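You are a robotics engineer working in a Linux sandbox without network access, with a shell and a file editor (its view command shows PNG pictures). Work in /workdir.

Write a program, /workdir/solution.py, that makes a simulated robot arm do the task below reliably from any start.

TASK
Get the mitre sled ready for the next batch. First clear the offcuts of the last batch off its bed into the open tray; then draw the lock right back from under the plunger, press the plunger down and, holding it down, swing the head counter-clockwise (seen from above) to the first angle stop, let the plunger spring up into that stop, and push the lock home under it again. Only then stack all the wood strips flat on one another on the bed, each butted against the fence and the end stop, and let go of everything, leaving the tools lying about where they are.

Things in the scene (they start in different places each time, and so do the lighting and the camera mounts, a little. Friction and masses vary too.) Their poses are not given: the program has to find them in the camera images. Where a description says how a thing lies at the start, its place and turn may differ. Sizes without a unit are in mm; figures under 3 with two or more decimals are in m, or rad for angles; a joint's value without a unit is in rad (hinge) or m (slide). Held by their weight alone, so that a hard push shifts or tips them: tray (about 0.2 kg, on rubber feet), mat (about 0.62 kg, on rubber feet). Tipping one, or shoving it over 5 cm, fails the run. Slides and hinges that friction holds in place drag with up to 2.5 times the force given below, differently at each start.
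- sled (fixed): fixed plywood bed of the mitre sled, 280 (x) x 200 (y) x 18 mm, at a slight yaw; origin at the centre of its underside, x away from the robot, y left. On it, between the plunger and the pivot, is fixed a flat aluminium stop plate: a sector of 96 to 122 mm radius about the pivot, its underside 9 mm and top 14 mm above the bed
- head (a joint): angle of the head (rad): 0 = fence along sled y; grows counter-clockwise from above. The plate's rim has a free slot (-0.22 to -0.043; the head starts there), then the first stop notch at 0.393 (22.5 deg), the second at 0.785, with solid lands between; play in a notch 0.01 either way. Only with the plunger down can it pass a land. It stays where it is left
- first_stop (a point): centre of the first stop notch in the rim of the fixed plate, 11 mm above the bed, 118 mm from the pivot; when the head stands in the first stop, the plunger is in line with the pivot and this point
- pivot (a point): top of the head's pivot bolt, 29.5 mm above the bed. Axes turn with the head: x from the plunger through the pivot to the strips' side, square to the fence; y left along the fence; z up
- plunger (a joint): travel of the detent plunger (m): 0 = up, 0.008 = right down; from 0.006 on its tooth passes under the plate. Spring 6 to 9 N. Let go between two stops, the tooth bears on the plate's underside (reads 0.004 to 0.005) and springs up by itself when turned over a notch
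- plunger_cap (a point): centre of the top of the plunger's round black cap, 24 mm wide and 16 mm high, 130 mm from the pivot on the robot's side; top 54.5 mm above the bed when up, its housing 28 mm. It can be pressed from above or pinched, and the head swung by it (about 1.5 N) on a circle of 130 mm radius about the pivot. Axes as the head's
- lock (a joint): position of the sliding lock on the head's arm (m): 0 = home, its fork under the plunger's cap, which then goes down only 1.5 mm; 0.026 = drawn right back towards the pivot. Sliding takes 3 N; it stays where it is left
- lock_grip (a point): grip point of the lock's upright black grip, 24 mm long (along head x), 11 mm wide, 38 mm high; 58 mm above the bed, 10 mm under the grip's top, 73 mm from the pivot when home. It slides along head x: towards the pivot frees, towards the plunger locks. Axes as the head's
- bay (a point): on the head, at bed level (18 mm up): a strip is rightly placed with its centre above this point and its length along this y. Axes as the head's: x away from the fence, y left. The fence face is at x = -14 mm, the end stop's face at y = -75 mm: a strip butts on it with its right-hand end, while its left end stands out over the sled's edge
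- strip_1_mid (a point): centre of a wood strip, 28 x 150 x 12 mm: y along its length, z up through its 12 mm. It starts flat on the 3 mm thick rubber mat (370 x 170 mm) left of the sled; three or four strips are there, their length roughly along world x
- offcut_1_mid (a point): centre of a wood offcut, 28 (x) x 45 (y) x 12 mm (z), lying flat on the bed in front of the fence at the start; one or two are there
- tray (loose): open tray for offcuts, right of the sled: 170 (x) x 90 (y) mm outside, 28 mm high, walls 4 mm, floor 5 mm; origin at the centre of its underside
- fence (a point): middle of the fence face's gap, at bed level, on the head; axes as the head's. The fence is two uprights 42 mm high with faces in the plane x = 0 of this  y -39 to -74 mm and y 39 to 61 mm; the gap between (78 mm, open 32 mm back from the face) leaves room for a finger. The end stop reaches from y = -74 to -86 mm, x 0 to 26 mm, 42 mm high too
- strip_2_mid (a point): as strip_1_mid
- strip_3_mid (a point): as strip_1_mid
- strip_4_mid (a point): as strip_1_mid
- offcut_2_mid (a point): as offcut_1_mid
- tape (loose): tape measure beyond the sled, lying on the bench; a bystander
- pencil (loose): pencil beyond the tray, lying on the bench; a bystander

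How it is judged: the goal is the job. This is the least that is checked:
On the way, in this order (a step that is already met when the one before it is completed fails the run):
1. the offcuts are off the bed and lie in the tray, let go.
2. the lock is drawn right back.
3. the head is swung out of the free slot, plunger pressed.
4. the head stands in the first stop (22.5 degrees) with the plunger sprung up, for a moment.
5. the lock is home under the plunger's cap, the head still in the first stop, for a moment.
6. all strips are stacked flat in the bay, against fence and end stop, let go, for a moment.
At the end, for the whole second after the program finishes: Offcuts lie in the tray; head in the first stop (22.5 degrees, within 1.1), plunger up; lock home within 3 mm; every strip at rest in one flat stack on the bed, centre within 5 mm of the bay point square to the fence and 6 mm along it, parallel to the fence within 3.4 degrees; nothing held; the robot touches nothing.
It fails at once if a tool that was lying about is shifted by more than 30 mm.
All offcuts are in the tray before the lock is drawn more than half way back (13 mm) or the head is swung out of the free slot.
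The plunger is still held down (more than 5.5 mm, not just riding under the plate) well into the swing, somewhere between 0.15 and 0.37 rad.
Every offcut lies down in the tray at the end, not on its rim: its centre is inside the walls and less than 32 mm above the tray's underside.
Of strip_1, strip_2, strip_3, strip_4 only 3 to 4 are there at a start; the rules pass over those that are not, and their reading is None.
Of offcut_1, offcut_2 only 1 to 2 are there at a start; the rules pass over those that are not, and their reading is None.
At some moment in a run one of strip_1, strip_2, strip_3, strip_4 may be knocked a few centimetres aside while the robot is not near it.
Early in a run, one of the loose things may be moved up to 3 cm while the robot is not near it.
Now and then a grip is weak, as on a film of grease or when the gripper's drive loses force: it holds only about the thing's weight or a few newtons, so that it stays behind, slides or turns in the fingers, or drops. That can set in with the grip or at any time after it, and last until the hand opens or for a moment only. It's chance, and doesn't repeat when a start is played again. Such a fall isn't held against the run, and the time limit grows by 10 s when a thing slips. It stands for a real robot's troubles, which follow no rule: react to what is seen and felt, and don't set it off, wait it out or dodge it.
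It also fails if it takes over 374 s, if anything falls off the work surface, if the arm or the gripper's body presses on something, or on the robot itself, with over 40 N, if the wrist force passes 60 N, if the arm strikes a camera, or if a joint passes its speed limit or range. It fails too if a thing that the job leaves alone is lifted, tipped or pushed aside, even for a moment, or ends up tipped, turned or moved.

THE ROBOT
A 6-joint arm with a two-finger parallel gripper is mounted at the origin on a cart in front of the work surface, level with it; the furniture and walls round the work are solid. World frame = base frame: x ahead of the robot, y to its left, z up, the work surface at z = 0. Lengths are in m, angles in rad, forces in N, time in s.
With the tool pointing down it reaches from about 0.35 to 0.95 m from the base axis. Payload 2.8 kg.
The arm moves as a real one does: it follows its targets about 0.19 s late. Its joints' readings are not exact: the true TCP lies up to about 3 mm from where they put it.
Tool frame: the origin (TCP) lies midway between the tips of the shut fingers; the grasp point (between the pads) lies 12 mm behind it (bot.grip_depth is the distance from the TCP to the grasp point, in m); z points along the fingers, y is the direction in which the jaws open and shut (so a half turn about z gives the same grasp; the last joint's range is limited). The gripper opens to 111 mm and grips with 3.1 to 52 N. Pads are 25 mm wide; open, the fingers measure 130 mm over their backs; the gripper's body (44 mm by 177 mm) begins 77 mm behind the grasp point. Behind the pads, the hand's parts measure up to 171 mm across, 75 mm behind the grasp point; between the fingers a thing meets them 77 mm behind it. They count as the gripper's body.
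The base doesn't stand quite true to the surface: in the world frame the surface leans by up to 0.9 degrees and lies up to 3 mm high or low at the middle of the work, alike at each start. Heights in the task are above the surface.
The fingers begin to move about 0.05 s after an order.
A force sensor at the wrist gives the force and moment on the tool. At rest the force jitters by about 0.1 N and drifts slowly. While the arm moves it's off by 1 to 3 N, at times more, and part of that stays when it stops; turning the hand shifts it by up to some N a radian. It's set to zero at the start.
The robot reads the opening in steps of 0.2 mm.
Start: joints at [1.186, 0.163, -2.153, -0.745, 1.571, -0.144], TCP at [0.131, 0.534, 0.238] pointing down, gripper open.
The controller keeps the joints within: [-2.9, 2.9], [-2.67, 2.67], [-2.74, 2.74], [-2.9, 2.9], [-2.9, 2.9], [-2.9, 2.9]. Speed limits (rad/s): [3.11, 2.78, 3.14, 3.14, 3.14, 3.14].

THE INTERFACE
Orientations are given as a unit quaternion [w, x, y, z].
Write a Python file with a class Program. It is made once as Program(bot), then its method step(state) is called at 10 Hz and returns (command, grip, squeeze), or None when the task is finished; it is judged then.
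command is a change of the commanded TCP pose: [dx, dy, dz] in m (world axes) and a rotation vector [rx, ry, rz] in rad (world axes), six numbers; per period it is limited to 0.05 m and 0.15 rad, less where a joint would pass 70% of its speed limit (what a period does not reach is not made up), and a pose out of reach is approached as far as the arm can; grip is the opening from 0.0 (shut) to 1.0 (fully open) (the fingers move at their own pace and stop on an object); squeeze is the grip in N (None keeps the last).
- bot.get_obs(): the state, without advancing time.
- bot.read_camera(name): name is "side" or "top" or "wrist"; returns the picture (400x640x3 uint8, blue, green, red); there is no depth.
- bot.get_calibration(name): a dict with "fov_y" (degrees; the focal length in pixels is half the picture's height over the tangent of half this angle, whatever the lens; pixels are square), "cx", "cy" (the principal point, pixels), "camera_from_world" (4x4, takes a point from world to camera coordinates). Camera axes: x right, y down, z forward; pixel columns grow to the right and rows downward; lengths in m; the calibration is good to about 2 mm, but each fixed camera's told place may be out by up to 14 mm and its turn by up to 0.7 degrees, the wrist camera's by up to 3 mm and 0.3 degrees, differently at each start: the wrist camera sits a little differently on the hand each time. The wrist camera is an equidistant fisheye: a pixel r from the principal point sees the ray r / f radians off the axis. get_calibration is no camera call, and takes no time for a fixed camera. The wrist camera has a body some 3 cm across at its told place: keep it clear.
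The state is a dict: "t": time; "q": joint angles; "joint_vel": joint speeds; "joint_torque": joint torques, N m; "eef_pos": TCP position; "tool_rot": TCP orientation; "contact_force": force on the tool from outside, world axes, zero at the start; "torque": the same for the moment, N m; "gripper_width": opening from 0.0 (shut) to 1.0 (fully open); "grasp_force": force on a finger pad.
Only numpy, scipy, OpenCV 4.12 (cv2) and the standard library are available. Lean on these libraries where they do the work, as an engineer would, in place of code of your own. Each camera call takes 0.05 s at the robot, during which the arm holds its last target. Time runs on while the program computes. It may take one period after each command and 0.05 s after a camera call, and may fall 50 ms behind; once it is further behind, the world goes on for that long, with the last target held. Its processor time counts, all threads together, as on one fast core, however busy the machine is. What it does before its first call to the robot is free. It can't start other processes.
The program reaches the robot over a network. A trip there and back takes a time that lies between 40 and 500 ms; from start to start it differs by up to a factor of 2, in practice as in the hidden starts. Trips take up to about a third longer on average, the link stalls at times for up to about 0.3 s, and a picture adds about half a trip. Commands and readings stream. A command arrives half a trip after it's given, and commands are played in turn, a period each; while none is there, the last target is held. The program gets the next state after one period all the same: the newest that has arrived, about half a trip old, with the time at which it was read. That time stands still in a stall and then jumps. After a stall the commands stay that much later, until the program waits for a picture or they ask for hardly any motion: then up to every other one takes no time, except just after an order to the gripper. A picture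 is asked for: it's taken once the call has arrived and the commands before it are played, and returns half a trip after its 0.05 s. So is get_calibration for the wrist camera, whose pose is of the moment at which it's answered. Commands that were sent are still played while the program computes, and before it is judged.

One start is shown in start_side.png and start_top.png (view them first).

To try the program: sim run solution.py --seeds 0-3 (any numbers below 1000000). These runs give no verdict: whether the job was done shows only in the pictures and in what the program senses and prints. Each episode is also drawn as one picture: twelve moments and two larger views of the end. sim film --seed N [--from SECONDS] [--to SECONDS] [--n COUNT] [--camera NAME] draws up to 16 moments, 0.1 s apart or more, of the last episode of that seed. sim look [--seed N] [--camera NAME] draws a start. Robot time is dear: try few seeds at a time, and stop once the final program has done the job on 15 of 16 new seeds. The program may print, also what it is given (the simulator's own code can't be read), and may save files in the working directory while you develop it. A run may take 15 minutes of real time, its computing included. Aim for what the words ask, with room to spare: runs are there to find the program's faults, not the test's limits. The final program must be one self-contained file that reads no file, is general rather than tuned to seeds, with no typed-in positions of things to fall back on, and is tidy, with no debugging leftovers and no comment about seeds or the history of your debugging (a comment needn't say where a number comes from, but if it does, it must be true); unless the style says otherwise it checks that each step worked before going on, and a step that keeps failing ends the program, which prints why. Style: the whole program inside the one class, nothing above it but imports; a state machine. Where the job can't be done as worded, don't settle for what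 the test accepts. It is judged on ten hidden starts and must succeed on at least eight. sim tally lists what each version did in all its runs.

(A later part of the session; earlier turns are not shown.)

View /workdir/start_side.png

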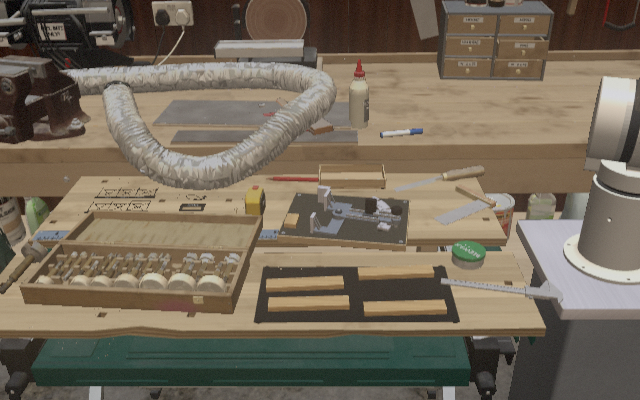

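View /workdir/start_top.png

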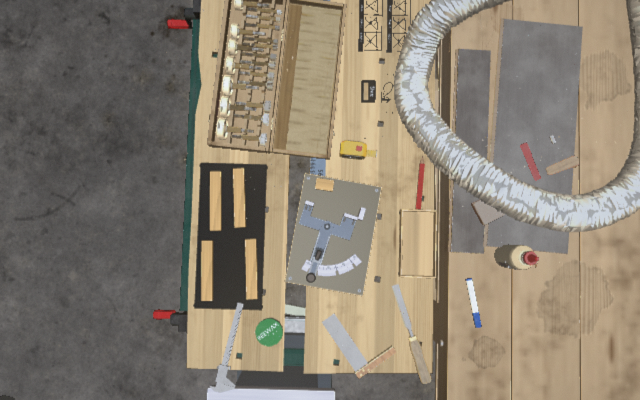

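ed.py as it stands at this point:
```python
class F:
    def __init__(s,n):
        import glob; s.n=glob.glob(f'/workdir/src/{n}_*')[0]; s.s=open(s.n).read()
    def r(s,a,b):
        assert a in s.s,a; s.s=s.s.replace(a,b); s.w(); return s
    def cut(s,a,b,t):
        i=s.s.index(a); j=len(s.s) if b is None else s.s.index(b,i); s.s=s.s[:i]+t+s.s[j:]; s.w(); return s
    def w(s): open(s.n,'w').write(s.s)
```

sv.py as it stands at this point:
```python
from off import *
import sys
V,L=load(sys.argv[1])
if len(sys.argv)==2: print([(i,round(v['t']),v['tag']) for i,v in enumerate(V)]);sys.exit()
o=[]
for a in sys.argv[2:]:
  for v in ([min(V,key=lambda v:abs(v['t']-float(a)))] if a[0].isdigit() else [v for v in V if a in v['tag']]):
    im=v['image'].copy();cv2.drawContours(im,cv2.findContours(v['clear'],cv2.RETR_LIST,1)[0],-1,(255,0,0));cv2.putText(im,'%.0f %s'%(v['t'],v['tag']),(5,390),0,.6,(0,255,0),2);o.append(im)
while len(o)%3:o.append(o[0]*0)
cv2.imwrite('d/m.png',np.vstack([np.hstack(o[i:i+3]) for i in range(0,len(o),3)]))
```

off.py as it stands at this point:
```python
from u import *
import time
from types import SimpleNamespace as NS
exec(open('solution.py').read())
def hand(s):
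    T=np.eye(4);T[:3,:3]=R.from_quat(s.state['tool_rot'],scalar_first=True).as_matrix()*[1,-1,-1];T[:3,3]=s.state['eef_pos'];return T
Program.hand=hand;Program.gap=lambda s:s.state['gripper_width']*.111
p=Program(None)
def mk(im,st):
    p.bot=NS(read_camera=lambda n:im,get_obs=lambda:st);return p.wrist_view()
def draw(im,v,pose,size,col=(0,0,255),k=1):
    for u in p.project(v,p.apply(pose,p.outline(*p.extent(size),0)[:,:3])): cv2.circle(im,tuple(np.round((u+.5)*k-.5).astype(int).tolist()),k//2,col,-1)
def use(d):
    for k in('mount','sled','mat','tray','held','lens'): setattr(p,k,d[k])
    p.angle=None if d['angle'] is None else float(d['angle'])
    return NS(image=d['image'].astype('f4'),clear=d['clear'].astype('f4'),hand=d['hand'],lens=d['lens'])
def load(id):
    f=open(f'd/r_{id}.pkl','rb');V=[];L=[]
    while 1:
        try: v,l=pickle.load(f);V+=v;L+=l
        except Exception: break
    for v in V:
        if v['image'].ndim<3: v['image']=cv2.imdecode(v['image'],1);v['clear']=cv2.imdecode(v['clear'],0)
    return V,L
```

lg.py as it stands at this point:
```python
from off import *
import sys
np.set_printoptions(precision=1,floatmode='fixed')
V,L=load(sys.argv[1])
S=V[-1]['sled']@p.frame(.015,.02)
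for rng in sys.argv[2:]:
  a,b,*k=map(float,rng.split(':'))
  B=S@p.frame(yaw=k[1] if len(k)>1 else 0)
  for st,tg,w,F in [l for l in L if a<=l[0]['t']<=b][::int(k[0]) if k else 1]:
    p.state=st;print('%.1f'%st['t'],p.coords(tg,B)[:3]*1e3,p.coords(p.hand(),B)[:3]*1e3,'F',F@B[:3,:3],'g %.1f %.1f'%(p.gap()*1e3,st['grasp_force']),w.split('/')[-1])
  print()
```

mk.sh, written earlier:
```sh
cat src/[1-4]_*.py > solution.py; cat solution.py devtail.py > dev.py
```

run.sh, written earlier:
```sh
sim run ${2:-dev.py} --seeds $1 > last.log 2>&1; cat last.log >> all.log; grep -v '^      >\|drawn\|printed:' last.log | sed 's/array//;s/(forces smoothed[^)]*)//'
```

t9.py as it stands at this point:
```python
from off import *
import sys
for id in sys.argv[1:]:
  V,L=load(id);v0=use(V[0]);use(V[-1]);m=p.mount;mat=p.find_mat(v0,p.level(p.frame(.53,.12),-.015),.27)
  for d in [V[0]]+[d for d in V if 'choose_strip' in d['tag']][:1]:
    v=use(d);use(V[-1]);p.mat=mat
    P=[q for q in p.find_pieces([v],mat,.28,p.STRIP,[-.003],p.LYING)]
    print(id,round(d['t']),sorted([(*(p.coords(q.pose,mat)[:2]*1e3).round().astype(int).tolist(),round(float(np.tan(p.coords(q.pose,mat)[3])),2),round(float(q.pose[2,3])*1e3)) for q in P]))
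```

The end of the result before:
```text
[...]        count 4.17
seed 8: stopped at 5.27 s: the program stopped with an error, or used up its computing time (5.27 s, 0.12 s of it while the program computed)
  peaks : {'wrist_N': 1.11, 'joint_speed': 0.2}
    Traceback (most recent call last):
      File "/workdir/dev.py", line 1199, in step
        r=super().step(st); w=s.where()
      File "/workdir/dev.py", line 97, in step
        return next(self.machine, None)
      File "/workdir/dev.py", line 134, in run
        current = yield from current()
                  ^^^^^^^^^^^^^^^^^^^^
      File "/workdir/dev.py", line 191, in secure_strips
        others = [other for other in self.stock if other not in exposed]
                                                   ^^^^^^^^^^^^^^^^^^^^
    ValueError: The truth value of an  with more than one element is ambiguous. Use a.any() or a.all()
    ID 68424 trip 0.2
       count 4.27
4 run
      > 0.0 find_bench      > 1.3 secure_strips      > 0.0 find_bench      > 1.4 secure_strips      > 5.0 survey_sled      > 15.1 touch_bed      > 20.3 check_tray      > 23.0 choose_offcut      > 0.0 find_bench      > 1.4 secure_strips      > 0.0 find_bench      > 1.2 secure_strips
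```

```bash
cd /workdir; python3 - <<'E'
from ed import F
s=F(2)
s.r("if other not in exposed]","if other is not piece]").r("x, y = self.coords(piece.pose, self.mat)[:2]\n            others","x = self.coords(piece.pose, self.mat)[0]\n            others").r("self.frame(x, y + 0.032)","self.frame(x, self.MAT[1] / 2 + 0.025)").r("for piece in sorted(exposed, key=lambda piece: -self.coords(piece.pose, self.mat)[1]):","for piece in exposed:")
s.r("self.above(start, 0.025))\n            yield from self.glide(start, end, end @ self.frame(y=0.005), speed=0.05, limit=8)","self.above(start, 0.025), start)\n            yield from self.glide(end, end @ self.frame(y=0.005), speed=0.08, limit=8)")
E
sh mk.sh; sh run.sh 1,6,8,9; grep -A8 ' ID ' last.log | grep '>' | tr -d '\n'
```

```text
seed 1: ran (249.35 s, 8.21 s of it while the program computed)
  peaks : {'wrist_N': 29.73, 'joint_speed': 0.42}
    ID 76888 trip 0.24
       count 3.21
       sled [ 555.1 -150.8   17.8    7.7    9.1   -3.1] -0.192 mount [ 2.1 -1.1  2.   0.2 -2.1 -1.4]
         34.5 pick (([-0. , -0.2,  0.8, -1.2,  0. , -0. ]), 12.5, 1.0)
    [ 40.8 s] the grip feels weak: putting the piece back to grip it afresh
         52.6 pick (([ 0.5,  0.6,  0.6,  0.2,  0. , -0. ]), 12.6, 1.0)
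         75.3 pick (([-1.2, -0. , -0.9,  0.1,  0. , -0. ]), 11.0, 1.0)
    [ 81.5 s] pick_offcut: The piece has left the fingers.
         86.7 pick (([0.2, 0.4, 0.6, 3.9, 0. , 0. ]), 12.3, 1.0)
    [111.3 s] head at -11.24 degrees, lock at 0.0 mm, plunger at 0.5 mm
    [119.5 s] head at -11.12 degrees, lock at 25.8 mm, plunger at -0.2 mm
    [137.3 s] head at 22.30 degrees, lock at 25.8 mm, plunger at 3.3 mm
    [145.7 s] head at 22.64 degrees, lock at 25.8 mm, plunger at -1.0 mm
    [154.2 s] head at 22.72 degrees, lock at -0.7 mm, plunger at 0.0 mm
         159.9 pick (([-0. ,  0.7,  2.2,  0.8,  0. , -0. ]), -0.0, 1.0)
         169.2 carry_strip (([-0.2,  0.5, -0.1, -9.9, 23.3, -0. ]), 63.5, 0.91)
         181.5 read_stack (([-0. ,  0.1,  1.5, -2.9,  0. ,  0. ]), 13.5, 1.0)
    [181.5 s] 1 of 3 strips stacked
         186.4 pick (([-0.9,  0.7,  0.7,  3.8,  0. ,  0. ]), -1.3, 1.0)
         195.8 carry_strip (([ 0.2,  0.1, -0. , -5.2,  1.1,  0. ]), 63.5, 0.91)
         195.8 read_stack (([-1.8, -0.1, -0.1, -1.3,  0. ,  0. ]), 11.9, 0.91)
         208.7 read_stack (([-0.6,  0. ,  2. , -2.1,  0. ,  0. ]), 26.0, 1.0)
    [208.7 s] 2 of 3 strips stacked
         225.6 pick (([-0.3,  0.1, -0.5,  1.2,  0. , -0. ]), -0.0, 0.76)
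         235.6 carry_strip (([-0.2,  0.3,  0. , -7.9, 22. , -0. ]), 63.6, 0.91)
         235.6 read_stack (([-1.4, -0.2, -0.1, -2.9,  0. ,  0. ]), 23.9, 0.91)
         247.9 read_stack (([-0.2,  0.5,  2.1, -1.7,  0. ,  0. ]), 38.1, 1.0)
    [247.9 s] 3 of 3 strips stacked
    [247.9 s] done: 2 offcut(s) in the tray, head locked, 3 strips stacked
seed 6: ran (229.55 s, 5.98 s of it while the program computed)
  peaks : {'wrist_N': 30.22, 'joint_speed': 0.41}
    ID 62128 trip 0.26
       count 4.17
       sled [ 555.2 -158.4   17.7  -42.1    6.7   -6.6] -0.086 mount [ 0.7  1.9  0.  -0.9 -3.  -1.2]
         41.7 pick (([-0.3, -0. , -0.2, -1.6,  0. , -0. ]), 11.7, 1.0)
    [ 66.9 s] head at -5.03 degrees, lock at 2.0 mm, plunger at 0.0 mm
    [ 75.4 s] head at -5.14 degrees, lock at 26.0 mm, plunger at 0.0 mm
    [ 90.0 s] head at 22.47 degrees, lock at 26.0 mm, plunger at -0.7 mm
    [ 98.5 s] head at 22.44 degrees, lock at -0.5 mm, plunger at -0.2 mm
         104.5 pick (([-1. ,  0.4,  0.7, -0.6,  0. , -0. ]), 0.4, 1.0)
         114.4 carry_strip (([-0.3,  0.3, -0. , -5.9, 21.2,  0. ]), 63.5, 0.91)
         127.7 read_stack (([ 0.5, -0.6,  0.7,  2.5,  0. ,  0. ]), 12.7, 1.0)
    [127.7 s] 1 of 4 strips stacked
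         133.0 pick (([-0.5,  1.1,  1.8, -0.5,  0. ,  0. ]), 1.0, 1.0)
    [139.6 s] pick_strip: The piece has left the fingers.
         143.1 read_stack (([ 0.4, -0.6,  1.4, -0.3,  0. , -0. ]), 13.4, 1.0)
    [143.1 s] 1 of 4 strips stacked
         148.6 pick (([ 0.5,  0.2,  2.9, -2.3,  0. , -0. ]), 0.8, 1.0)
         158.4 carry_strip (([-0.4,  0.3, -0. , -6.4, 15.8, -0. ]), 63.5, 0.91)
         158.4 read_stack (([-1.5, -0.2, -0.1,  2.4,  0. , -0. ]), 11.9, 0.91)
         171.8 read_stack (([-0.1, -0.5,  1.1,  2.8,  0. ,  0. ]), 25.1, 1.0)
    [171.8 s] 2 of 4 strips stacked
         177.2 pick (([-1. ,  0.9, -0.4,  0.2,  0. ,  0. ]), -1.0, 1.0)
         187.1 carry_strip (([ 0. ,  0.1,  0.1, -6.7, 22.5, -0. ]), 63.5, 0.91)
         187.1 read_stack (([-1.4, -0.2, -0.1,  2.9,  0. , -0. ]), 23.9, 0.91)
         199.9 read_stack (([ 0.8, -0.3,  0.6,  1.9,  0. ,  0. ]), 36.6, 1.0)
    [199.9 s] 3 of 4 strips stacked
         205.0 pick (([-1.1,  0.1,  1.9,  1.3,  0. ,  0. ]), -0.2, 0.97)
         214.7 carry_strip (([-0.7,  0.1,  0.1, -5.9, 15.4,  0. ]), 63.5, 0.91)
         214.7 read_stack (([-1.1, -0.2, -0.1,  2.2,  0. , -0. ]), 35.9, 0.91)
         228.0 read_stack (([-2.6, -0.3,  1. ,  2.7,  0. ,  0. ]), 49.0, 1.0)
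    [228.0 s] 4 of 4 strips stacked
    [228.0 s] done: 1 offcut(s) in the tray, head locked, 4 strips stacked
seed 8: ran (200.81 s, 10.03 s of it while the program computed)
  peaks : {'wrist_N': 28.78, 'joint_speed': 0.4}
    ID 68424 trip 0.2
       count 4.27
       sled [ 549.2 -136.5   17.8  124.2    5.9   -6.1] -0.171 mount [ 1.7  0.3  1.5  0.9 -1.8  1.3]
         38.0 pick (([0.1, 0.1, 0.5, 1.7, 0. , 0. ]), 12.5, 1.0)
    [ 61.8 s] head at -9.88 degrees, lock at 1.0 mm, plunger at -1.0 mm
    [ 69.9 s] head at -9.82 degrees, lock at 25.8 mm, plunger at -0.2 mm
    [ 85.0 s] head at 22.71 degrees, lock at 25.5 mm, plunger at 3.3 mm
    [ 93.6 s] head at 22.43 degrees, lock at 25.5 mm, plunger at -0.5 mm
    [101.7 s] head at 22.48 degrees, lock at -0.2 mm, plunger at 0.0 mm
         107.2 pick (([ 0.6,  0.9,  2.7,  3.3,  0. , -0. ]), 1.2, 1.0)
         116.1 carry_strip (([-0.1,  0.5, -0.2, -3.2, 10. , -0. ]), 63.4, 0.91)
         128.4 read_stack (([-0.3, -0.1,  1.6, -0.7,  0. , -0. ]), 13.6, 1.0)
    [128.4 s] 1 of 4 strips stacked
         133.4 pick (([-0.6,  1.6,  1.3, -0.5,  0. , -0. ]), 0.3, 1.0)
         142.4 carry_strip (([-0.1,  0.4, -0.2, -2.1,  1.9,  0. ]), 63.3, 0.91)
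         142.4 read_stack (([-1.3,  0.2,  0. ,  1.5,  0. ,  0. ]), 12.0, 0.91)
         154.5 read_stack (([-0.5,  0. ,  1.7,  0.9,  0. ,  0. ]), 25.7, 1.0)
    [154.5 s] 2 of 4 strips stacked
         159.4 pick (([-0.1,  0.6,  2.1, -2. ,  0. ,  0. ]), 0.5, 1.0)
         168.4 carry_strip (([ 0. ,  0.3, -0.1, -1.5,  3.1,  0. ]), 63.4, 0.91)
         168.4 read_stack (([-1.8,  0.1, -0.1,  1.1,  0. ,  0. ]), 23.9, 0.91)
         180.3 read_stack (([-1.1, -0. ,  3.1,  2.5,  0. , -0. ]), 39.1, 1.0)
    [180.3 s] 3 of 4 strips stacked
    [198.1 s] giving up in find_lost_strip: 3 of 4 strips are stacked, and no other is to be found
seed 9: ran (179.78 s, 4.72 s of it while the program computed)
  peaks : {'wrist_N': 27.51, 'joint_speed': 0.41}
    ID 57032 trip 0.22
       count 3.19
       sled [ 552.  -163.4   17.7  105.7    6.4   -3.9] -0.087 mount [0.5 2.2 1.6 0.1 0.4 1.1]
         35.0 pick (([-0.4, -0. , -0.6, -1.7,  0. ,  0. ]), 12.2, 1.0)
    [ 59.3 s] head at -5.06 degrees, lock at -0.5 mm, plunger at -0.2 mm
    [ 67.2 s] head at -5.02 degrees, lock at 25.8 mm, plunger at -0.5 mm
    [ 82.1 s] head at 22.85 degrees, lock at 26.0 mm, plunger at 3.3 mm
    [ 90.4 s] head at 22.45 degrees, lock at 26.0 mm, plunger at -0.7 mm
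    [ 98.5 s] head at 22.51 degrees, lock at -0.7 mm, plunger at -0.7 mm
         104.0 pick (([-0.4,  0.6,  1.2, -1.4,  0. ,  0. ]), -0.6, 1.0)
         113.4 carry_strip (([ 0. , -0.1, -0.1, -1.1, -1.5,  0. ]), 63.5, 0.91)
         125.6 read_stack (([-0. , -0. ,  1.7, -3.8,  0. ,  0. ]), 13.7, 1.0)
    [125.6 s] 1 of 3 strips stacked
         130.4 pick (([-0.8,  1.1, -0.4,  2.9,  0. ,  0. ]), -0.8, 1.0)
         139.7 carry_strip (([-0.4, -0.2, -0. , -2.6,  7. , -0. ]), 63.4, 0.91)
         139.7 read_stack (([-1.3, -0.2, -0.1, -1. ,  0. ,  0. ]), 11.9, 0.91)
         151.7 read_stack (([ 0.5, -0.2,  1.2, -1. ,  0. ,  0. ]), 25.2, 1.0)
    [151.7 s] 2 of 3 strips stacked
         156.9 pick (([-0.5,  0.8,  0.8,  1. ,  0. , -0. ]), 0.4, 1.0)
         166.0 carry_strip (([-0.6,  0. , -0.1, -1.6,  1.3,  0. ]), 63.4, 0.91)
         166.0 read_stack (([-1.8, -0.1, -0. , -0.7,  0. ,  0. ]), 24.0, 0.91)
         178.3 read_stack (([ 0.4, -0.2,  0.9, -2.8,  0. ,  0. ]), 36.9, 1.0)
    [178.3 s] 3 of 3 strips stacked
    [178.3 s] done: 1 offcut(s) in the tray, head locked, 3 strips stacked
4 run
      > 0.0 find_bench      > 1.2 secure_strips      > 11.5 survey_sled      > 21.4 touch_bed      > 27.4 check_tray      > 30.0 choose_offcut      > 0.0 find_bench      > 1.3 secure_strips      > 15.7 survey_sled      > 26.2 touch_bed      > 33.6 check_tray      > 36.3 choose_offcut      > 0.0 find_bench      > 1.2 secure_strips      > 15.1 survey_sled      > 25.1 touch_bed      > 31.0 check_tray      > 33.7 choose_offcut      > 0.0 find_bench      > 1.1 secure_strips      > 11.6 survey_sled      > 21.6 touch_bed      > 27.7 check_tray      > 30.4 choose_offcut
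```

```bash
cd /workdir; python3 sv.py 76888 11.5 157 225.6; cp d/m.png d/a.png; python3 sv.py 62128 15.7 101 228; cp d/m.png d/b.png;  python3 sv.py 68424 15 104 183; python3 -c "
from off import *
cv2.imwrite('d/m.png',np.vstack([cv2.imread(f'd/{k}.png') for k in 'abm']))"; sed -i "s/for d in \[V\[0\]\]+/for d in V[:2]+/" t9.py; python3 t9.py 76888 62128 68424 57032; python3 lg.py 62128 219:226:4:.393
```

View /workdir/d/m.png

```text
76888 5 [(-96, -57, -0.07, 17), (-96, 40, 0.24, 16), (25, -9, -0.09, 15)]
76888 12 [(-98, 15, 0.14, 16), (-96, -57, -0.07, 16), (25, -11, -0.06, 15)]
76888 157 [(-140, 83, 0.16, 16), (-96, -57, -0.07, 16), (25, -10, -0.06, 15)]
62128 5 [(-98, -56, 0.03, 14), (-94, 45, 0.12, 15), (86, -50, -0.07, 14), (96, 48, 0.17, 14)]
62128 16 [(-97, -56, 0.02, 14), (-96, 12, -0.0, 14), (87, -50, -0.07, 15), (93, 11, 0.0, 15)]
62128 101 [(-96, -55, 0.02, 17), (-96, 12, 0.01, 15), (86, -49, -0.07, 15), (105, 76, -0.2, 13)]
68424 5 [(-97, 40, 0.14, 15), (-79, -30, 0.04, 14), (90, -22, -0.12, 15), (91, 45, -0.01, 17)]
68424 15 [(-99, 17, 0.04, 15), (-79, -30, 0.05, 15), (90, -22, -0.11, 15)]
68424 104 [(-100, 17, 0.05, 14), (-79, -30, 0.05, 15), (90, -22, -0.12, 15), (199, -62, 21.78, 9)]
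57032 5 [(-93, -53, 0.02, 16), (84, 41, 0.04, 15), (91, -38, 0.15, 15)]
57032 12 [(-94, -53, 0.02, 15), (83, 15, 0.0, 15), (92, -38, 0.15, 16)]
57032 101 [(-94, -40, 0.17, 16), (83, 15, 0.0, 17), (91, -38, 0.15, 15)]
219.0 [58.2 12.4 42.8] [58.9 13.3 43.0] F [ 1.6  0.0 -0.4] g 27.9 25.0 creep
219.4 [58.2 11.6 42.0] [58.9 13.3 43.9] F [ 2.6 -0.2 -0.7] g 27.9 8.0 creep
219.8 [58.2 10.8 41.2] [58.7 12.2 44.3] F [5.3 0.2 1.2] g 28.1 4.0 creep
220.2 [58.2 10.0 40.4] [58.5 11.7 44.4] F [ 5.3 -0.0  1.1] g 28.1 4.0 creep
220.6 [58.2  9.2 39.6] [58.2 11.5 42.9] F [8.4 0.0 1.5] g 29.0 4.0 creep
221.0 [58.2  8.4 38.8] [57.6 11.2 41.6] F [8.6 0.1 1.2] g 30.3 4.0 creep
221.4 [58.2  7.6 38.0] [57.0 10.7 40.2] F [ 8.2 -0.5  1.0] g 31.6 4.0 creep
221.8 [58.2  6.8 37.2] [57.0 10.0 39.4] F [7.9 0.1 0.9] g 31.6 4.0 creep
222.2 [58.2  6.0 36.4] [57.0  9.2 38.6] F [8.4 0.2 0.4] g 31.6 4.0 creep
222.6 [58.2  5.2 35.6] [57.1  8.4 37.9] F [8.4 0.0 1.1] g 31.6 4.0 creep
223.0 [58.2  4.4 35.6] [57.1  7.6 37.1] F [ 8.6 -0.1  1.2] g 31.6 4.0 creep
223.4 [58.2  3.8 35.6] [57.1  6.8 36.6] F [ 8.1 -0.2  1.0] g 31.6 4.0 set_jaws
223.8 [58.2  3.8 35.6] [57.2  6.0 36.8] F [8.5 0.0 0.7] g 31.2 4.0 set_jaws
224.2 [58.2  3.8 40.7] [58.1  4.0 36.3] F [ 0.5 -0.3  0.6] g 45.5 0.0 glide
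224.6 [58.2  3.8 85.0] [58.7  3.7 36.6] F [ 0.3 -0.3  0.5] g 45.5 0.0 glide
225.0 [49.9 14.5 90.1] [58.1  3.8 66.5] F [ 1.3  0.4 -0.3] g 45.5 0.0 glide
225.4 [ 30.3  39.6 102.2] [58.2  3.5 88.3] F [ 0.9 -0.7  0.8] g 78.3 0.0 glide
225.8 [  7.6  68.6 116.2] [39.8 22.6 95.6] F [-0.7  1.5  1.4] g 111.0 0.0 glide
```

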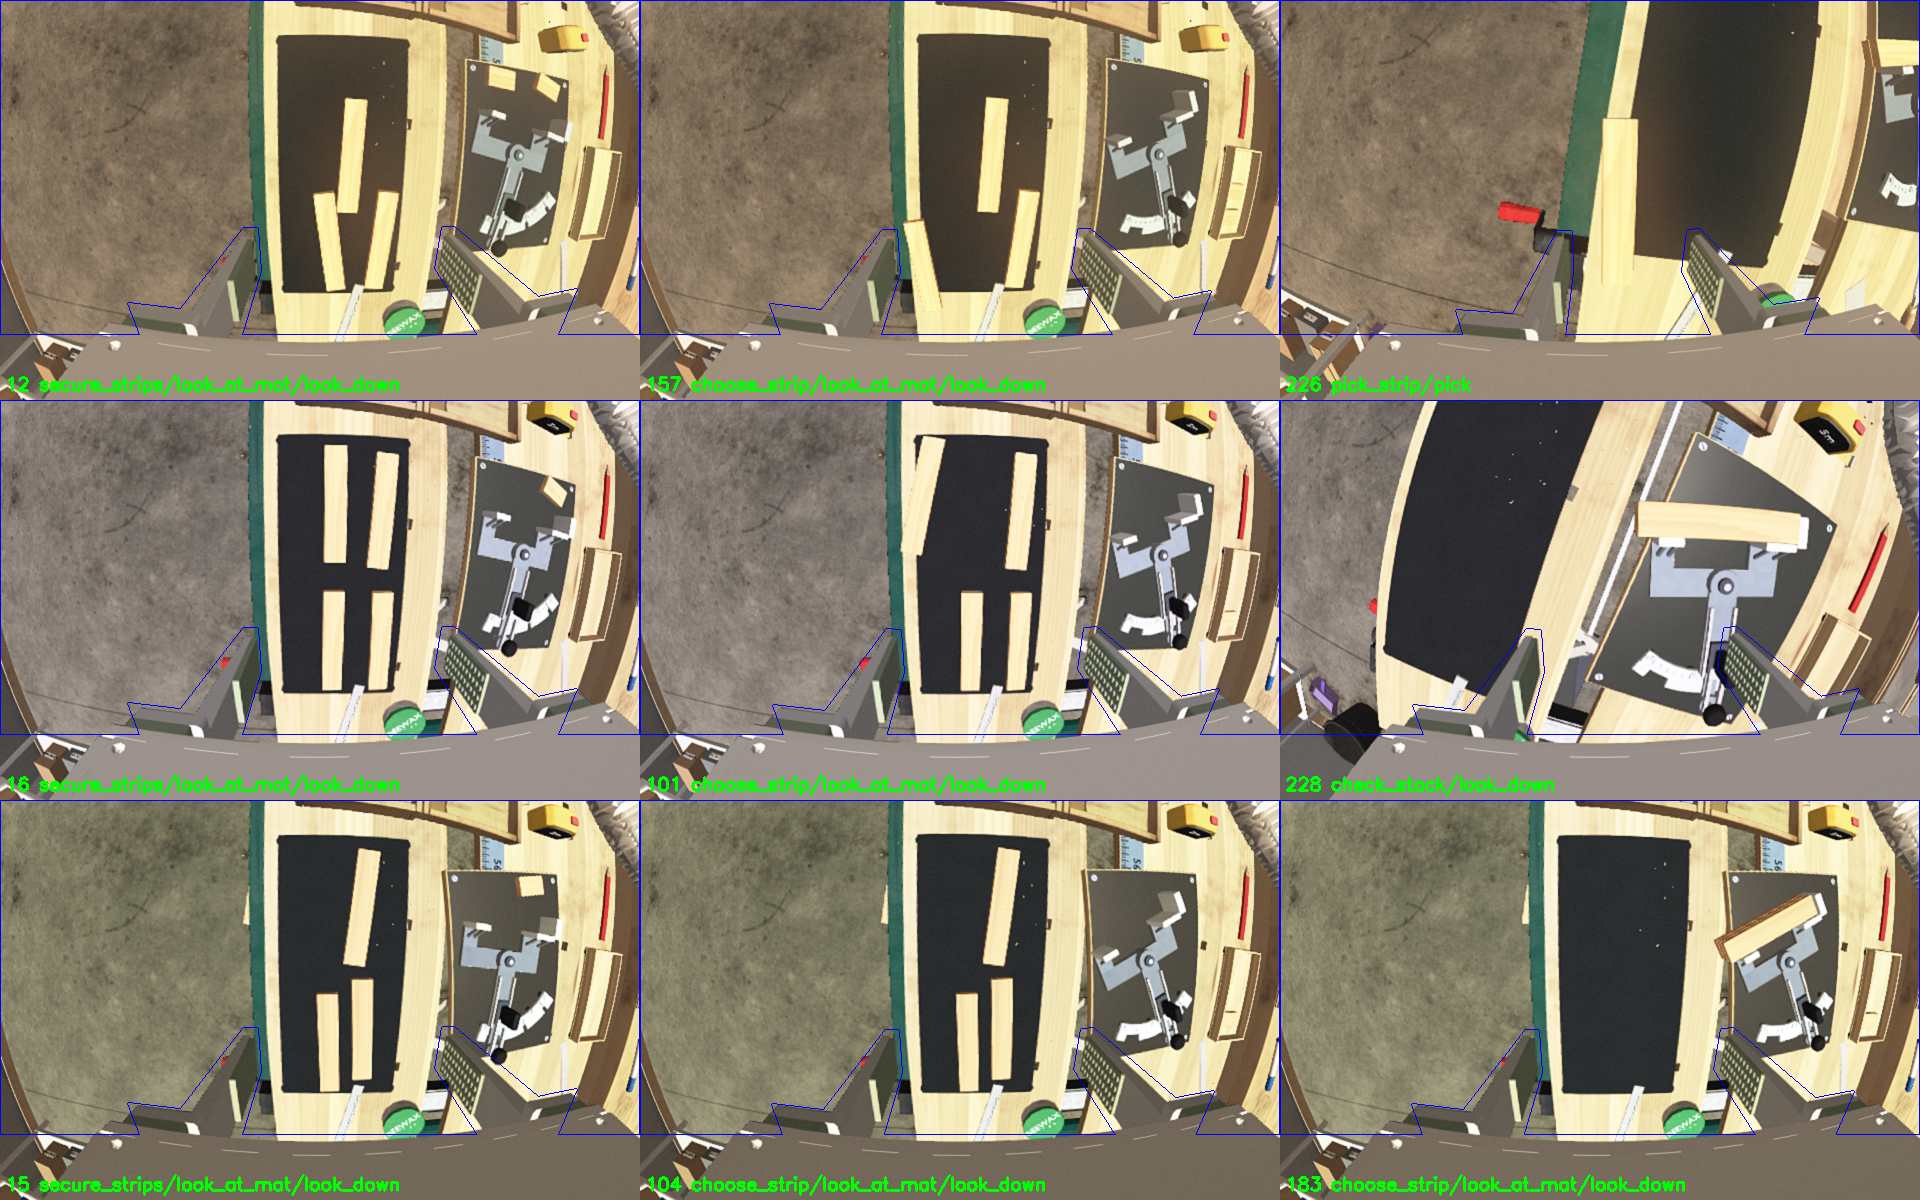

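```bash
cd /workdir; sim film --seed 8 --from 5 --to 12.5 --n 16 --camera side; cp pics/$(ls -t pics | head -1) d/m2.png
python3 - <<'E'
from ed import F
F(2).r("self.squeeze = 8.0","self.squeeze = 14.0");F(1).r("SEATED = (0.004, 0.0032,","SEATED = (0.0035, 0.003,")
E
cat > droptail.py <<'E'
Dev=Program
class Program(Dev):
    def step(s,st):
        r=super().step(st)
        if not hasattr(s,'plan') and s.id is not None:
            g=np.random.default_rng(s.id+SALT); s.plan={'bin_offcut':int(g.integers(3,14)),'carry_strip':int(g.integers(4,22))}; s.n={}; s.after=int(g.integers(0,3))
        if r is not None and s.tag in getattr(s,'plan',{}) and (s.tag=='bin_offcut' or s.stacked>=s.after):
            k=s.n[s.tag]=s.n.get(s.tag,0)+1
            if 0<=k-s.plan[s.tag]<2:
                if k==s.plan[s.tag]: print('  INJECT',s.tag,k,round(st['t'],1))
                r=(r[0],.031/.111,r[2])
        return r
VERB=1;SALT=0
E
echo 'cat dev.py droptail.py > drop.py' >> mk.sh; sh mk.sh; sh run.sh 10-13 drop.py | grep -v 'head at\|read_stack\|carry_strip ('
```

View /workdir/d/m2.png

```text
picture: /workdir/pics/part_4_8.png
seed 10: ran (279.25 s, 7.97 s of it while the program computed)
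  peaks : {'wrist_N': 30.0, 'joint_speed': 0.42}
    ID 33552 trip 0.26
       count 4.27
       sled [ 554.8 -167.4   17.5 -144.2    7.1   -4. ] -0.089 mount [ 2.7 -1.1  3.9  0.5 -1.4 -2.4]
         39.1 pick (([-0.3,  0.1, -0.5,  2.2,  0. ,  0. ]), 11.4, 1.0)
    [ 45.6 s] pick_offcut: The piece has left the fingers.
         50.5 pick (([-0.1, -0.1,  0.1, -3.4,  0. ,  0. ]), 11.8, 1.0)
      INJECT bin_offcut 11 57.9
    [ 58.7 s] bin_offcut: The piece has left the fingers.
         66.6 pick (([-0.5,  0. ,  0. ,  4.1,  0. ,  0. ]), 12.2, 1.0)
    [ 73.0 s] pick_offcut: The piece has left the fingers.
         78.2 pick (([0.1, 0.3, 0.9, 5.7, 0. , 0. ]), 13.1, 1.0)
         150.2 pick (([ 0.4,  1. ,  2.5, -1.7,  0. , -0. ]), -0.8, 1.0)
    [174.1 s] 1 of 4 strips stacked
         179.3 pick (([-0.3,  1.1,  1.2, -1.8,  0. , -0. ]), 0.5, 1.0)
      INJECT carry_strip 5 186.6
    [187.4 s] carry_strip: The piece has left the fingers.
         196.9 pick (([-0.5,  0.4,  0.6, -1.6,  0. , -0. ]), -1.2, 1.0)
    [220.5 s] 2 of 4 strips stacked
         226.1 pick (([-0.4,  0.7,  1.2,  1.9,  0. , -0. ]), -1.1, 1.0)
    [249.9 s] 3 of 4 strips stacked
         255.2 pick (([-0.4,  1.1,  1.6, -2.7,  0. ,  0. ]), 0.0, 1.0)
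    [277.7 s] 4 of 4 strips stacked
    [277.7 s] done: 2 offcut(s) in the tray, head locked, 4 strips stacked
seed 11: ran (201.82 s, 5.81 s of it while the program computed)
  peaks : {'wrist_N': 30.21, 'joint_speed': 0.41}
    ID 90896 trip 0.21
       count 3.2
       sled [ 545.9 -159.3   18.  -137.3    9.3   -9.7] -0.061 mount [ 3.3  2.3  3.7  0.7 -1.9  1.8]
         33.1 pick (([-1.2,  0.4, -0.6, -6.1,  0. ,  0. ]), 11.6, 1.0)
      INJECT bin_offcut 4 39.7
    [ 40.4 s] bin_offcut: The piece has left the fingers.
         47.3 pick (([-1. ,  0. , -0.4, -0.3,  0. , -0. ]), 11.3, 1.0)
         108.5 pick (([-1.1,  1.5,  2.1, -0.3,  0. , -0. ]), 0.2, 1.0)
      INJECT carry_strip 5 115.7
    [116.5 s] carry_strip: The piece has left the fingers.
         125.4 pick (([-0.4,  0.8,  1.3, -0.4,  0. , -0. ]), 0.6, 1.0)
    [147.5 s] 1 of 3 strips stacked
         152.3 pick (([-0.7,  0.8,  2.8,  0.5,  0. ,  0. ]), 1.1, 1.0)
    [173.6 s] 2 of 3 strips stacked
         178.2 pick (([-0.7,  1.3,  2.9, -0.1,  0. ,  0. ]), 2.7, 1.0)
    [200.4 s] 3 of 3 strips stacked
    [200.4 s] done: 1 offcut(s) in the tray, head locked, 3 strips stacked
seed 12: ran (275.12 s, 8.54 s of it while the program computed)
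  peaks : {'wrist_N': 26.88, 'joint_speed': 0.4}
    ID 63872 trip 0.37
       count 3.19
       sled [ 539.7 -132.4   17.8  -28.     7.6   -3.5] -0.174 mount [ 0.   0.6  0.4  1.1 -1.5 -2.3]
         40.0 pick (([-0.2,  0.1, -0.3,  0.8,  0. ,  0. ]), 11.8, 1.0)
      INJECT bin_offcut 11 48.3
    [ 49.1 s] bin_offcut: The piece has left the fingers.
         58.0 pick (([  1.2,   0.1,   1.3, -10.7,   0. ,   0. ]), 13.3, 1.0)
         92.3 pick (([ 1.1, -0.2,  0.6, -7.9,  0. ,  0. ]), -6.1, 0.94)
         170.6 pick (([-1.4,  1. , -0.4,  0.6,  0. , -0. ]), -2.3, 1.0)
      INJECT carry_strip 8 179.0
    [179.9 s] carry_strip: The piece has left the fingers.
         190.2 pick (([-1. ,  0.3, -1.1,  5.3,  0. ,  0. ]), -2.7, 1.0)
    [214.3 s] 1 of 3 strips stacked
         219.9 pick (([ 0.8,  0.4,  2.1, -0.4,  0. ,  0. ]), -0.2, 1.0)
    [244.0 s] 2 of 3 strips stacked
         249.6 pick (([-0.2,  0.4,  0.3, -0.3,  0. , -0. ]), -0.3, 1.0)
    [273.5 s] 3 of 3 strips stacked
    [273.5 s] done: 2 offcut(s) in the tray, head locked, 3 strips stacked
seed 13: stopped at 394.01 s: out of time (394.01 s, 12.74 s of it while the program computed)
  peaks : {'wrist_N': 28.71, 'joint_speed': 0.43}
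    ID 10160 trip 0.37
       count 4.25
       sled [ 553.4 -165.2   17.6 -191.3    7.9   -6.5] -0.189 mount [0.6 2.7 1.1 0.1 0.8 1.4]
         42.9 pick (([ 0.1, -0.3,  0.2,  9.1,  0. , -0. ]), 12.5, 1.0)
      INJECT bin_offcut 5 50.3
    [ 51.2 s] bin_offcut: The piece has left the fingers.
         59.4 pick (([ 0.2,  0.1, -0.6,  0.3,  0. , -0. ]), 11.5, 1.0)
    [ 66.5 s] the grip feels weak: putting the piece back to grip it afresh
         79.6 pick (([  0.5,   0.2,  -0. , -19.5,   0. ,   0. ]), 11.9, 0.98)
    [ 86.8 s] pick_offcut: The piece has left the fingers.
         92.4 pick (([ 1.4,  0.1, -0.4,  9.9,  0. ,  0. ]), 11.7, 1.0)
         118.0 pick (([-0.7, -0.5, -0.6,  4.8,  0. ,  0. ]), 11.3, 1.0)
         186.6 pick (([-0.2,  1.3,  2.1,  0.8,  0. , -0. ]), -0.9, 1.0)
      INJECT carry_strip 11 195.3
    [196.1 s] carry_strip: The piece has left the fingers.
         207.4 pick (([-0.5, -0.1,  1. ,  0.4,  0. ,  0. ]), 9.0, 1.0)
    [230.4 s] 1 of 4 strips stacked
         235.8 pick (([-1.2,  0.6,  0.6, -1.6,  0. , -0. ]), 0.1, 1.0)
    [260.0 s] 2 of 4 strips stacked
    [262.4 s] a strip lies too close to another: pushing it out
         279.9 pick (([-0.5,  1.6,  1.7,  3.5,  0. ,  0. ]), 1.7, 1.0)
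         302.1 pick (([-0. ,  0.9,  1.2,  1.7,  0. ,  0. ]), -0.7, 1.0)
    [325.4 s] 3 of 4 strips stacked
         330.6 pick (([-1.1,  1.3,  1.7,  2.3,  0. , -0. ]), -0.6, 1.0)
    [353.8 s] a strip on the bed is out of place
    [361.4 s] a strip on the bed is out of place
         370.1 pick (([-1. ,  0.1, -0.9, -0.5,  0. , -0. ]), 51.2, 1.0)
    [377.8 s] the stack is out of order
    [388.3 s] 3 of 4 strips stacked
         393.5 pick (([ 0.3,  1.1,  3.5, -0.2,  0. , -0. ]), -0.3, 1.0)
4 run
```

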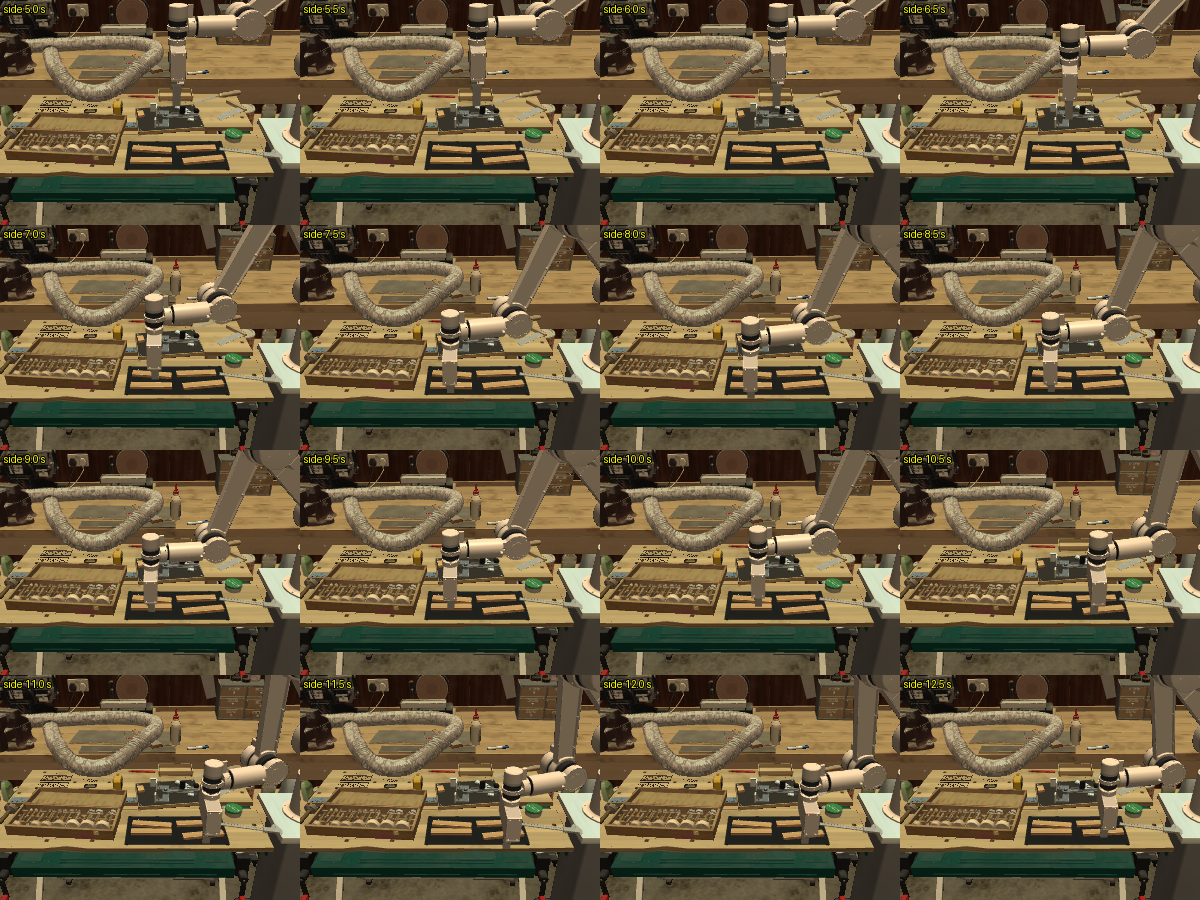

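```bash
cd /workdir; cat > t12.py <<'E'
from off import *
import sys
for id in sys.argv[1:]:
  V,L=load(id)
  for d in V:
    k=int(d['stacked'])
    if ('check_stack' in d['tag'] or 'carry' in d['tag'] and id=='10160') and k:
        v=use(d);q=p.fit_piece([v],p.bay(k),p.STRIP,p.LYING);a=q and (p.coords(q.pose,p.bay(k))[:4]*1e3).round(1)
        s,an=p.fit_sled(v,p.sled);b=c=None
        if s is not None:
            p.sled=s;p.angle=an;q2=p.fit_piece([v],p.bay(k),p.STRIP,p.LYING);b=q2 and (p.coords(q2.pose,p.bay(k))[:4]*1e3).round(1)
        print(id,round(d['t']),d['tag'][:5],k,a,q and round(q.support,2),'| local',b,an and round(np.degrees(an),2))
E
python3 t12.py 10160 33552 62128 68424 1152; python3 sv.py 10160 199 207 341 353.8 370 377.8; python3 lg.py 10160 344:351:4:.393
```

View /workdir/d/m.png

```text
10160 230 check 1 [ 0.6 -0.2  1.3 -5.4] 1.0 | local [-0.4  0.5  0.6 -5.7] 22.58
10160 246 carry 1 [-1.4 -0.1 -0.1 -1.6] 0.91 | local [-0.2  0.4 -0.2 -3.4] 22.6
10160 260 check 2 [ 0.1  0.1  2.5 -1.6] 1.0 | local [-0.9  0.6  1.5 -0.6] 22.52
10160 312 carry 2 [-0.8 -0.1 -0.1 -1. ] 0.91 | local [ 0.5  0.4 -0.2 -3.4] 22.63
10160 325 check 3 [ 0.3 -0.1  2.4 -1.3] 1.0 | local [-0.9  0.6  1.5  0.2] 22.47
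10160 341 carry 3 [-0.8 -0.2 -0.2 -0.2] 0.91 | local [ 0.4  0.4 -0.3 -3.3] 22.66
10160 354 check 4 [ 1.6 -0.4 -0.  -2.8] 0.73 | local [-1.1  0.7  7.  -1.1] 22.44
10160 361 check 4 [ 0.3 -0.4  6.2 -2.9] 0.93 | local [-1.1  0.8  7.1 -1.1] 22.45
10160 378 carry 4 None None | local None 22.64
10160 388 check 4 None None | local None 22.56
33552 174 check 1 [ 0.3  0.2  1.8 -0.1] 1.0 | local [-0.6  0.5  1.3 -2.5] 22.77
33552 221 check 2 [ 0.1  0.1  2.2 -0.6] 1.0 | local [-0.8  0.4  1.7 -3.1] 22.8
33552 250 check 3 [ 0.1  0.2  2.  -1.2] 1.0 | local [-0.8  0.5  1.6 -3.6] 22.78
33552 278 check 4 [ 0.7  0.   0.7 -0.8] 1.0 | local [-0.4  0.5  0.1 -3.4] 22.78
62128 128 check 1 [ 0.5 -0.6  0.7  2.5] 1.0 | local [-0.7  0.2  0.5 -1.1] 22.65
62128 143 check 1 [ 0.4 -0.6  1.4 -0.3] 1.0 | local [-1.1  0.2  0.9 -0.8] 22.51
62128 172 check 2 [-0.1 -0.5  1.1  2.8] 1.0 | local [-1.3  0.3  0.9 -0.1] 22.62
62128 200 check 3 [ 0.8 -0.3  0.6  1.9] 1.0 | local [-0.5  0.6  0.3 -0.9] 22.6
62128 228 check 4 [-2.6 -0.3  1.   3. ] 1.0 | local [-4.   0.7  0.8  1.8] 22.5
68424 128 check 1 [-0.3 -0.1  1.6 -0.7] 1.0 | local [-1.3  0.4  1.2 -1. ] 22.54
68424 154 check 2 [-0.5  0.   1.7  0.8] 1.0 | local [-1.5  0.5  1.3  0.4] 22.54
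68424 180 check 3 [-1.1 -0.   3.1  2.5] 1.0 | local [-2.   0.4  2.5  1.1] 22.56
1152 145 check 1 [ 0.7 -0.3  0.9 -0.2] 1.0 | local [-0.2  0.4  0.1 -1.2] 22.59
1152 208 check 2 [-0.  -0.1  2.6 -4.3] 1.0 | local [-1.1  0.4  1.7 -3.7] 22.48
1152 235 check 3 [-0.9 -0.1  3.   1.5] 1.0 | local [-1.6  0.6  2.3  0.2] 22.63
344.1 [60.8 13.5 43.1] [62.2 13.8 43.7] F [ 0.2 -0.1  0.1] g 27.9 25.0 creep
344.5 [60.0 13.5 43.1] [61.4 14.2 43.3] F [ 0.1 -0.4  0.1] g 27.9 25.0 creep
344.8 [59.2 13.5 43.1] [60.3 13.6 42.8] F [ 0.2 -0.2  0.3] g 27.9 25.0 creep
345.2 [58.4 13.5 43.1] [59.5 14.3 42.2] F [-0.3 -0.0  0.1] g 27.9 25.0 creep
345.7 [57.6 13.5 43.1] [59.1 13.7 43.6] F [0.5 0.2 0.6] g 27.9 25.0 creep
346.1 [57.6 12.7 42.3] [58.9 13.6 44.3] F [ 6.9 -0.3 -1.2] g 27.9 25.0 creep
346.5 [57.6 11.9 41.5] [59.0 13.7 44.6] F [ 6.6  0.4 -1.1] g 27.9 14.0 creep
346.9 [57.6 11.1 40.7] [59.0 12.9 44.8] F [6.2 1.6 0.2] g 27.9 14.0 creep
347.3 [57.6 10.3 39.9] [58.9 12.1 45.0] F [ 6.2  1.6 -0.1] g 27.9 14.0 creep
347.6 [57.6 10.3 39.1] [58.9 11.3 45.4] F [ 6.1  1.7 -0.3] g 27.9 14.0 creep
348.1 [57.6 10.3 38.3] [58.9 10.7 45.4] F [5.0 1.4 0.5] g 27.9 14.0 creep
348.5 [57.6 10.3 37.5] [59.0 10.6 44.0] F [6.6 1.4 4.3] g 27.9 14.0 creep
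348.8 [57.6 10.3 36.7] [59.0 10.6 43.3] F [6.9 1.1 4.4] g 27.9 14.0 creep
349.3 [57.6 10.3 36.1] [59.0 10.6 42.5] F [2.7 2.5 9.1] g 27.9 14.0 set_jaws
349.7 [57.6 10.3 36.1] [59.1 10.4 42.2] F [ 0.1 -0.4  0.8] g 28.3 0.0 set_jaws
350.1 [57.6 10.3 41.2] [57.3 11.5 36.8] F [-0.2 -0.1  0.4] g 41.8 0.0 glide
350.5 [57.6 10.3 85.0] [57.9 10.8 37.0] F [-0.2  0.4  0.6] g 41.8 0.0 glide
350.9 [49.2 20.2 90.1] [57.1 10.1 63.9] F [-0.7 -1.5  1.7] g 41.8 0.0 glide
```

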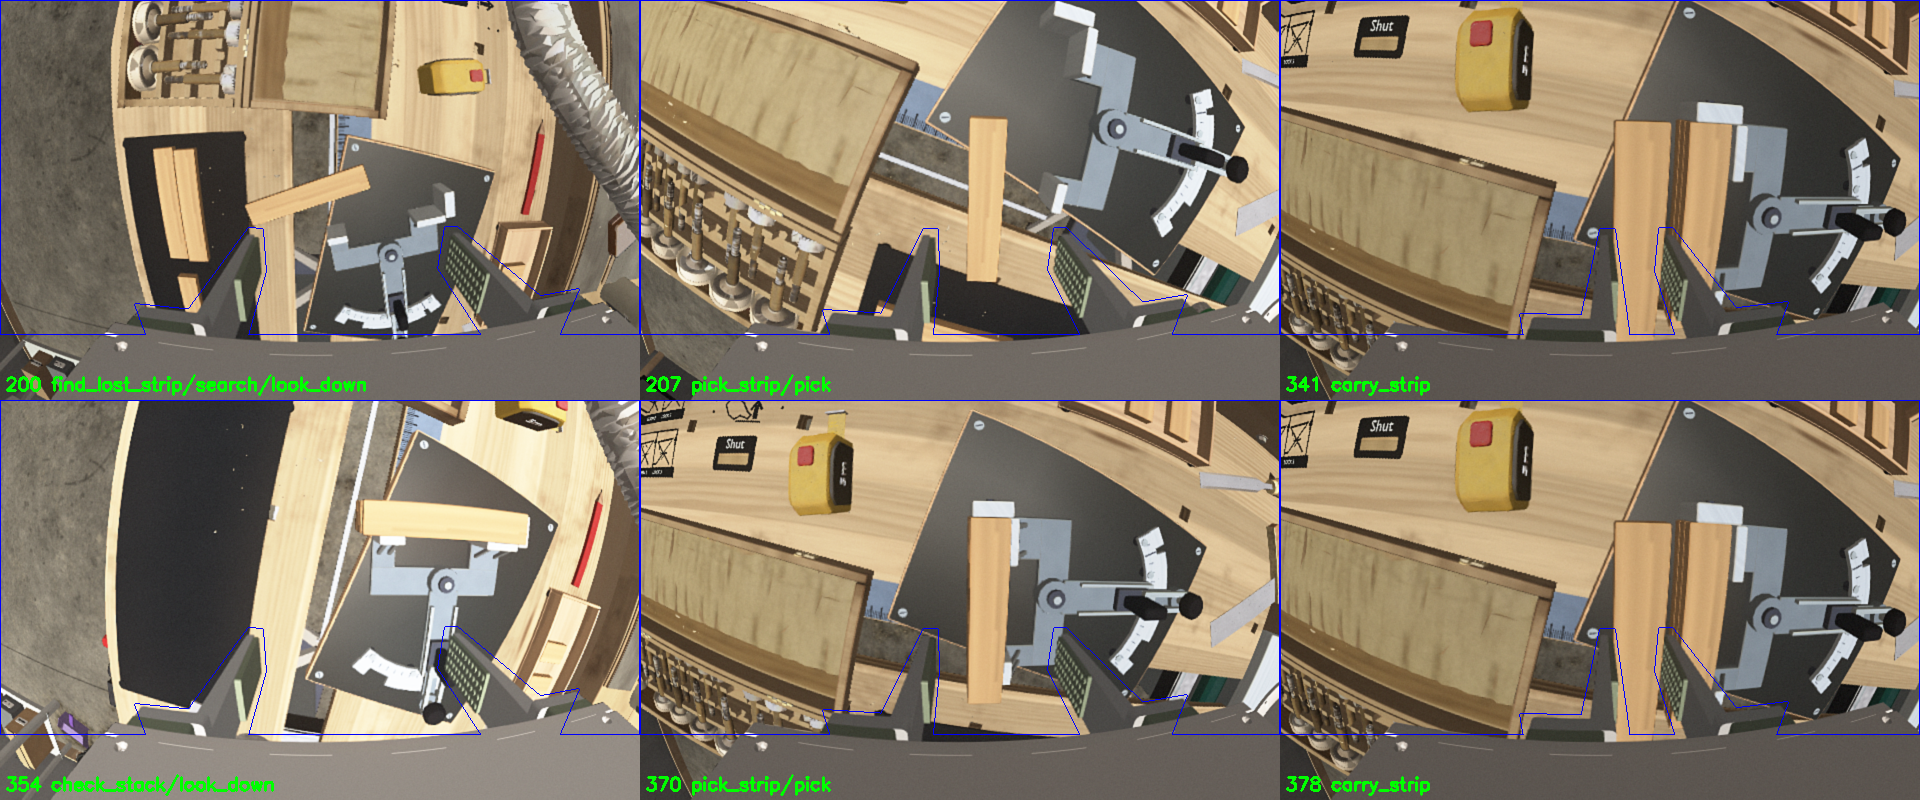

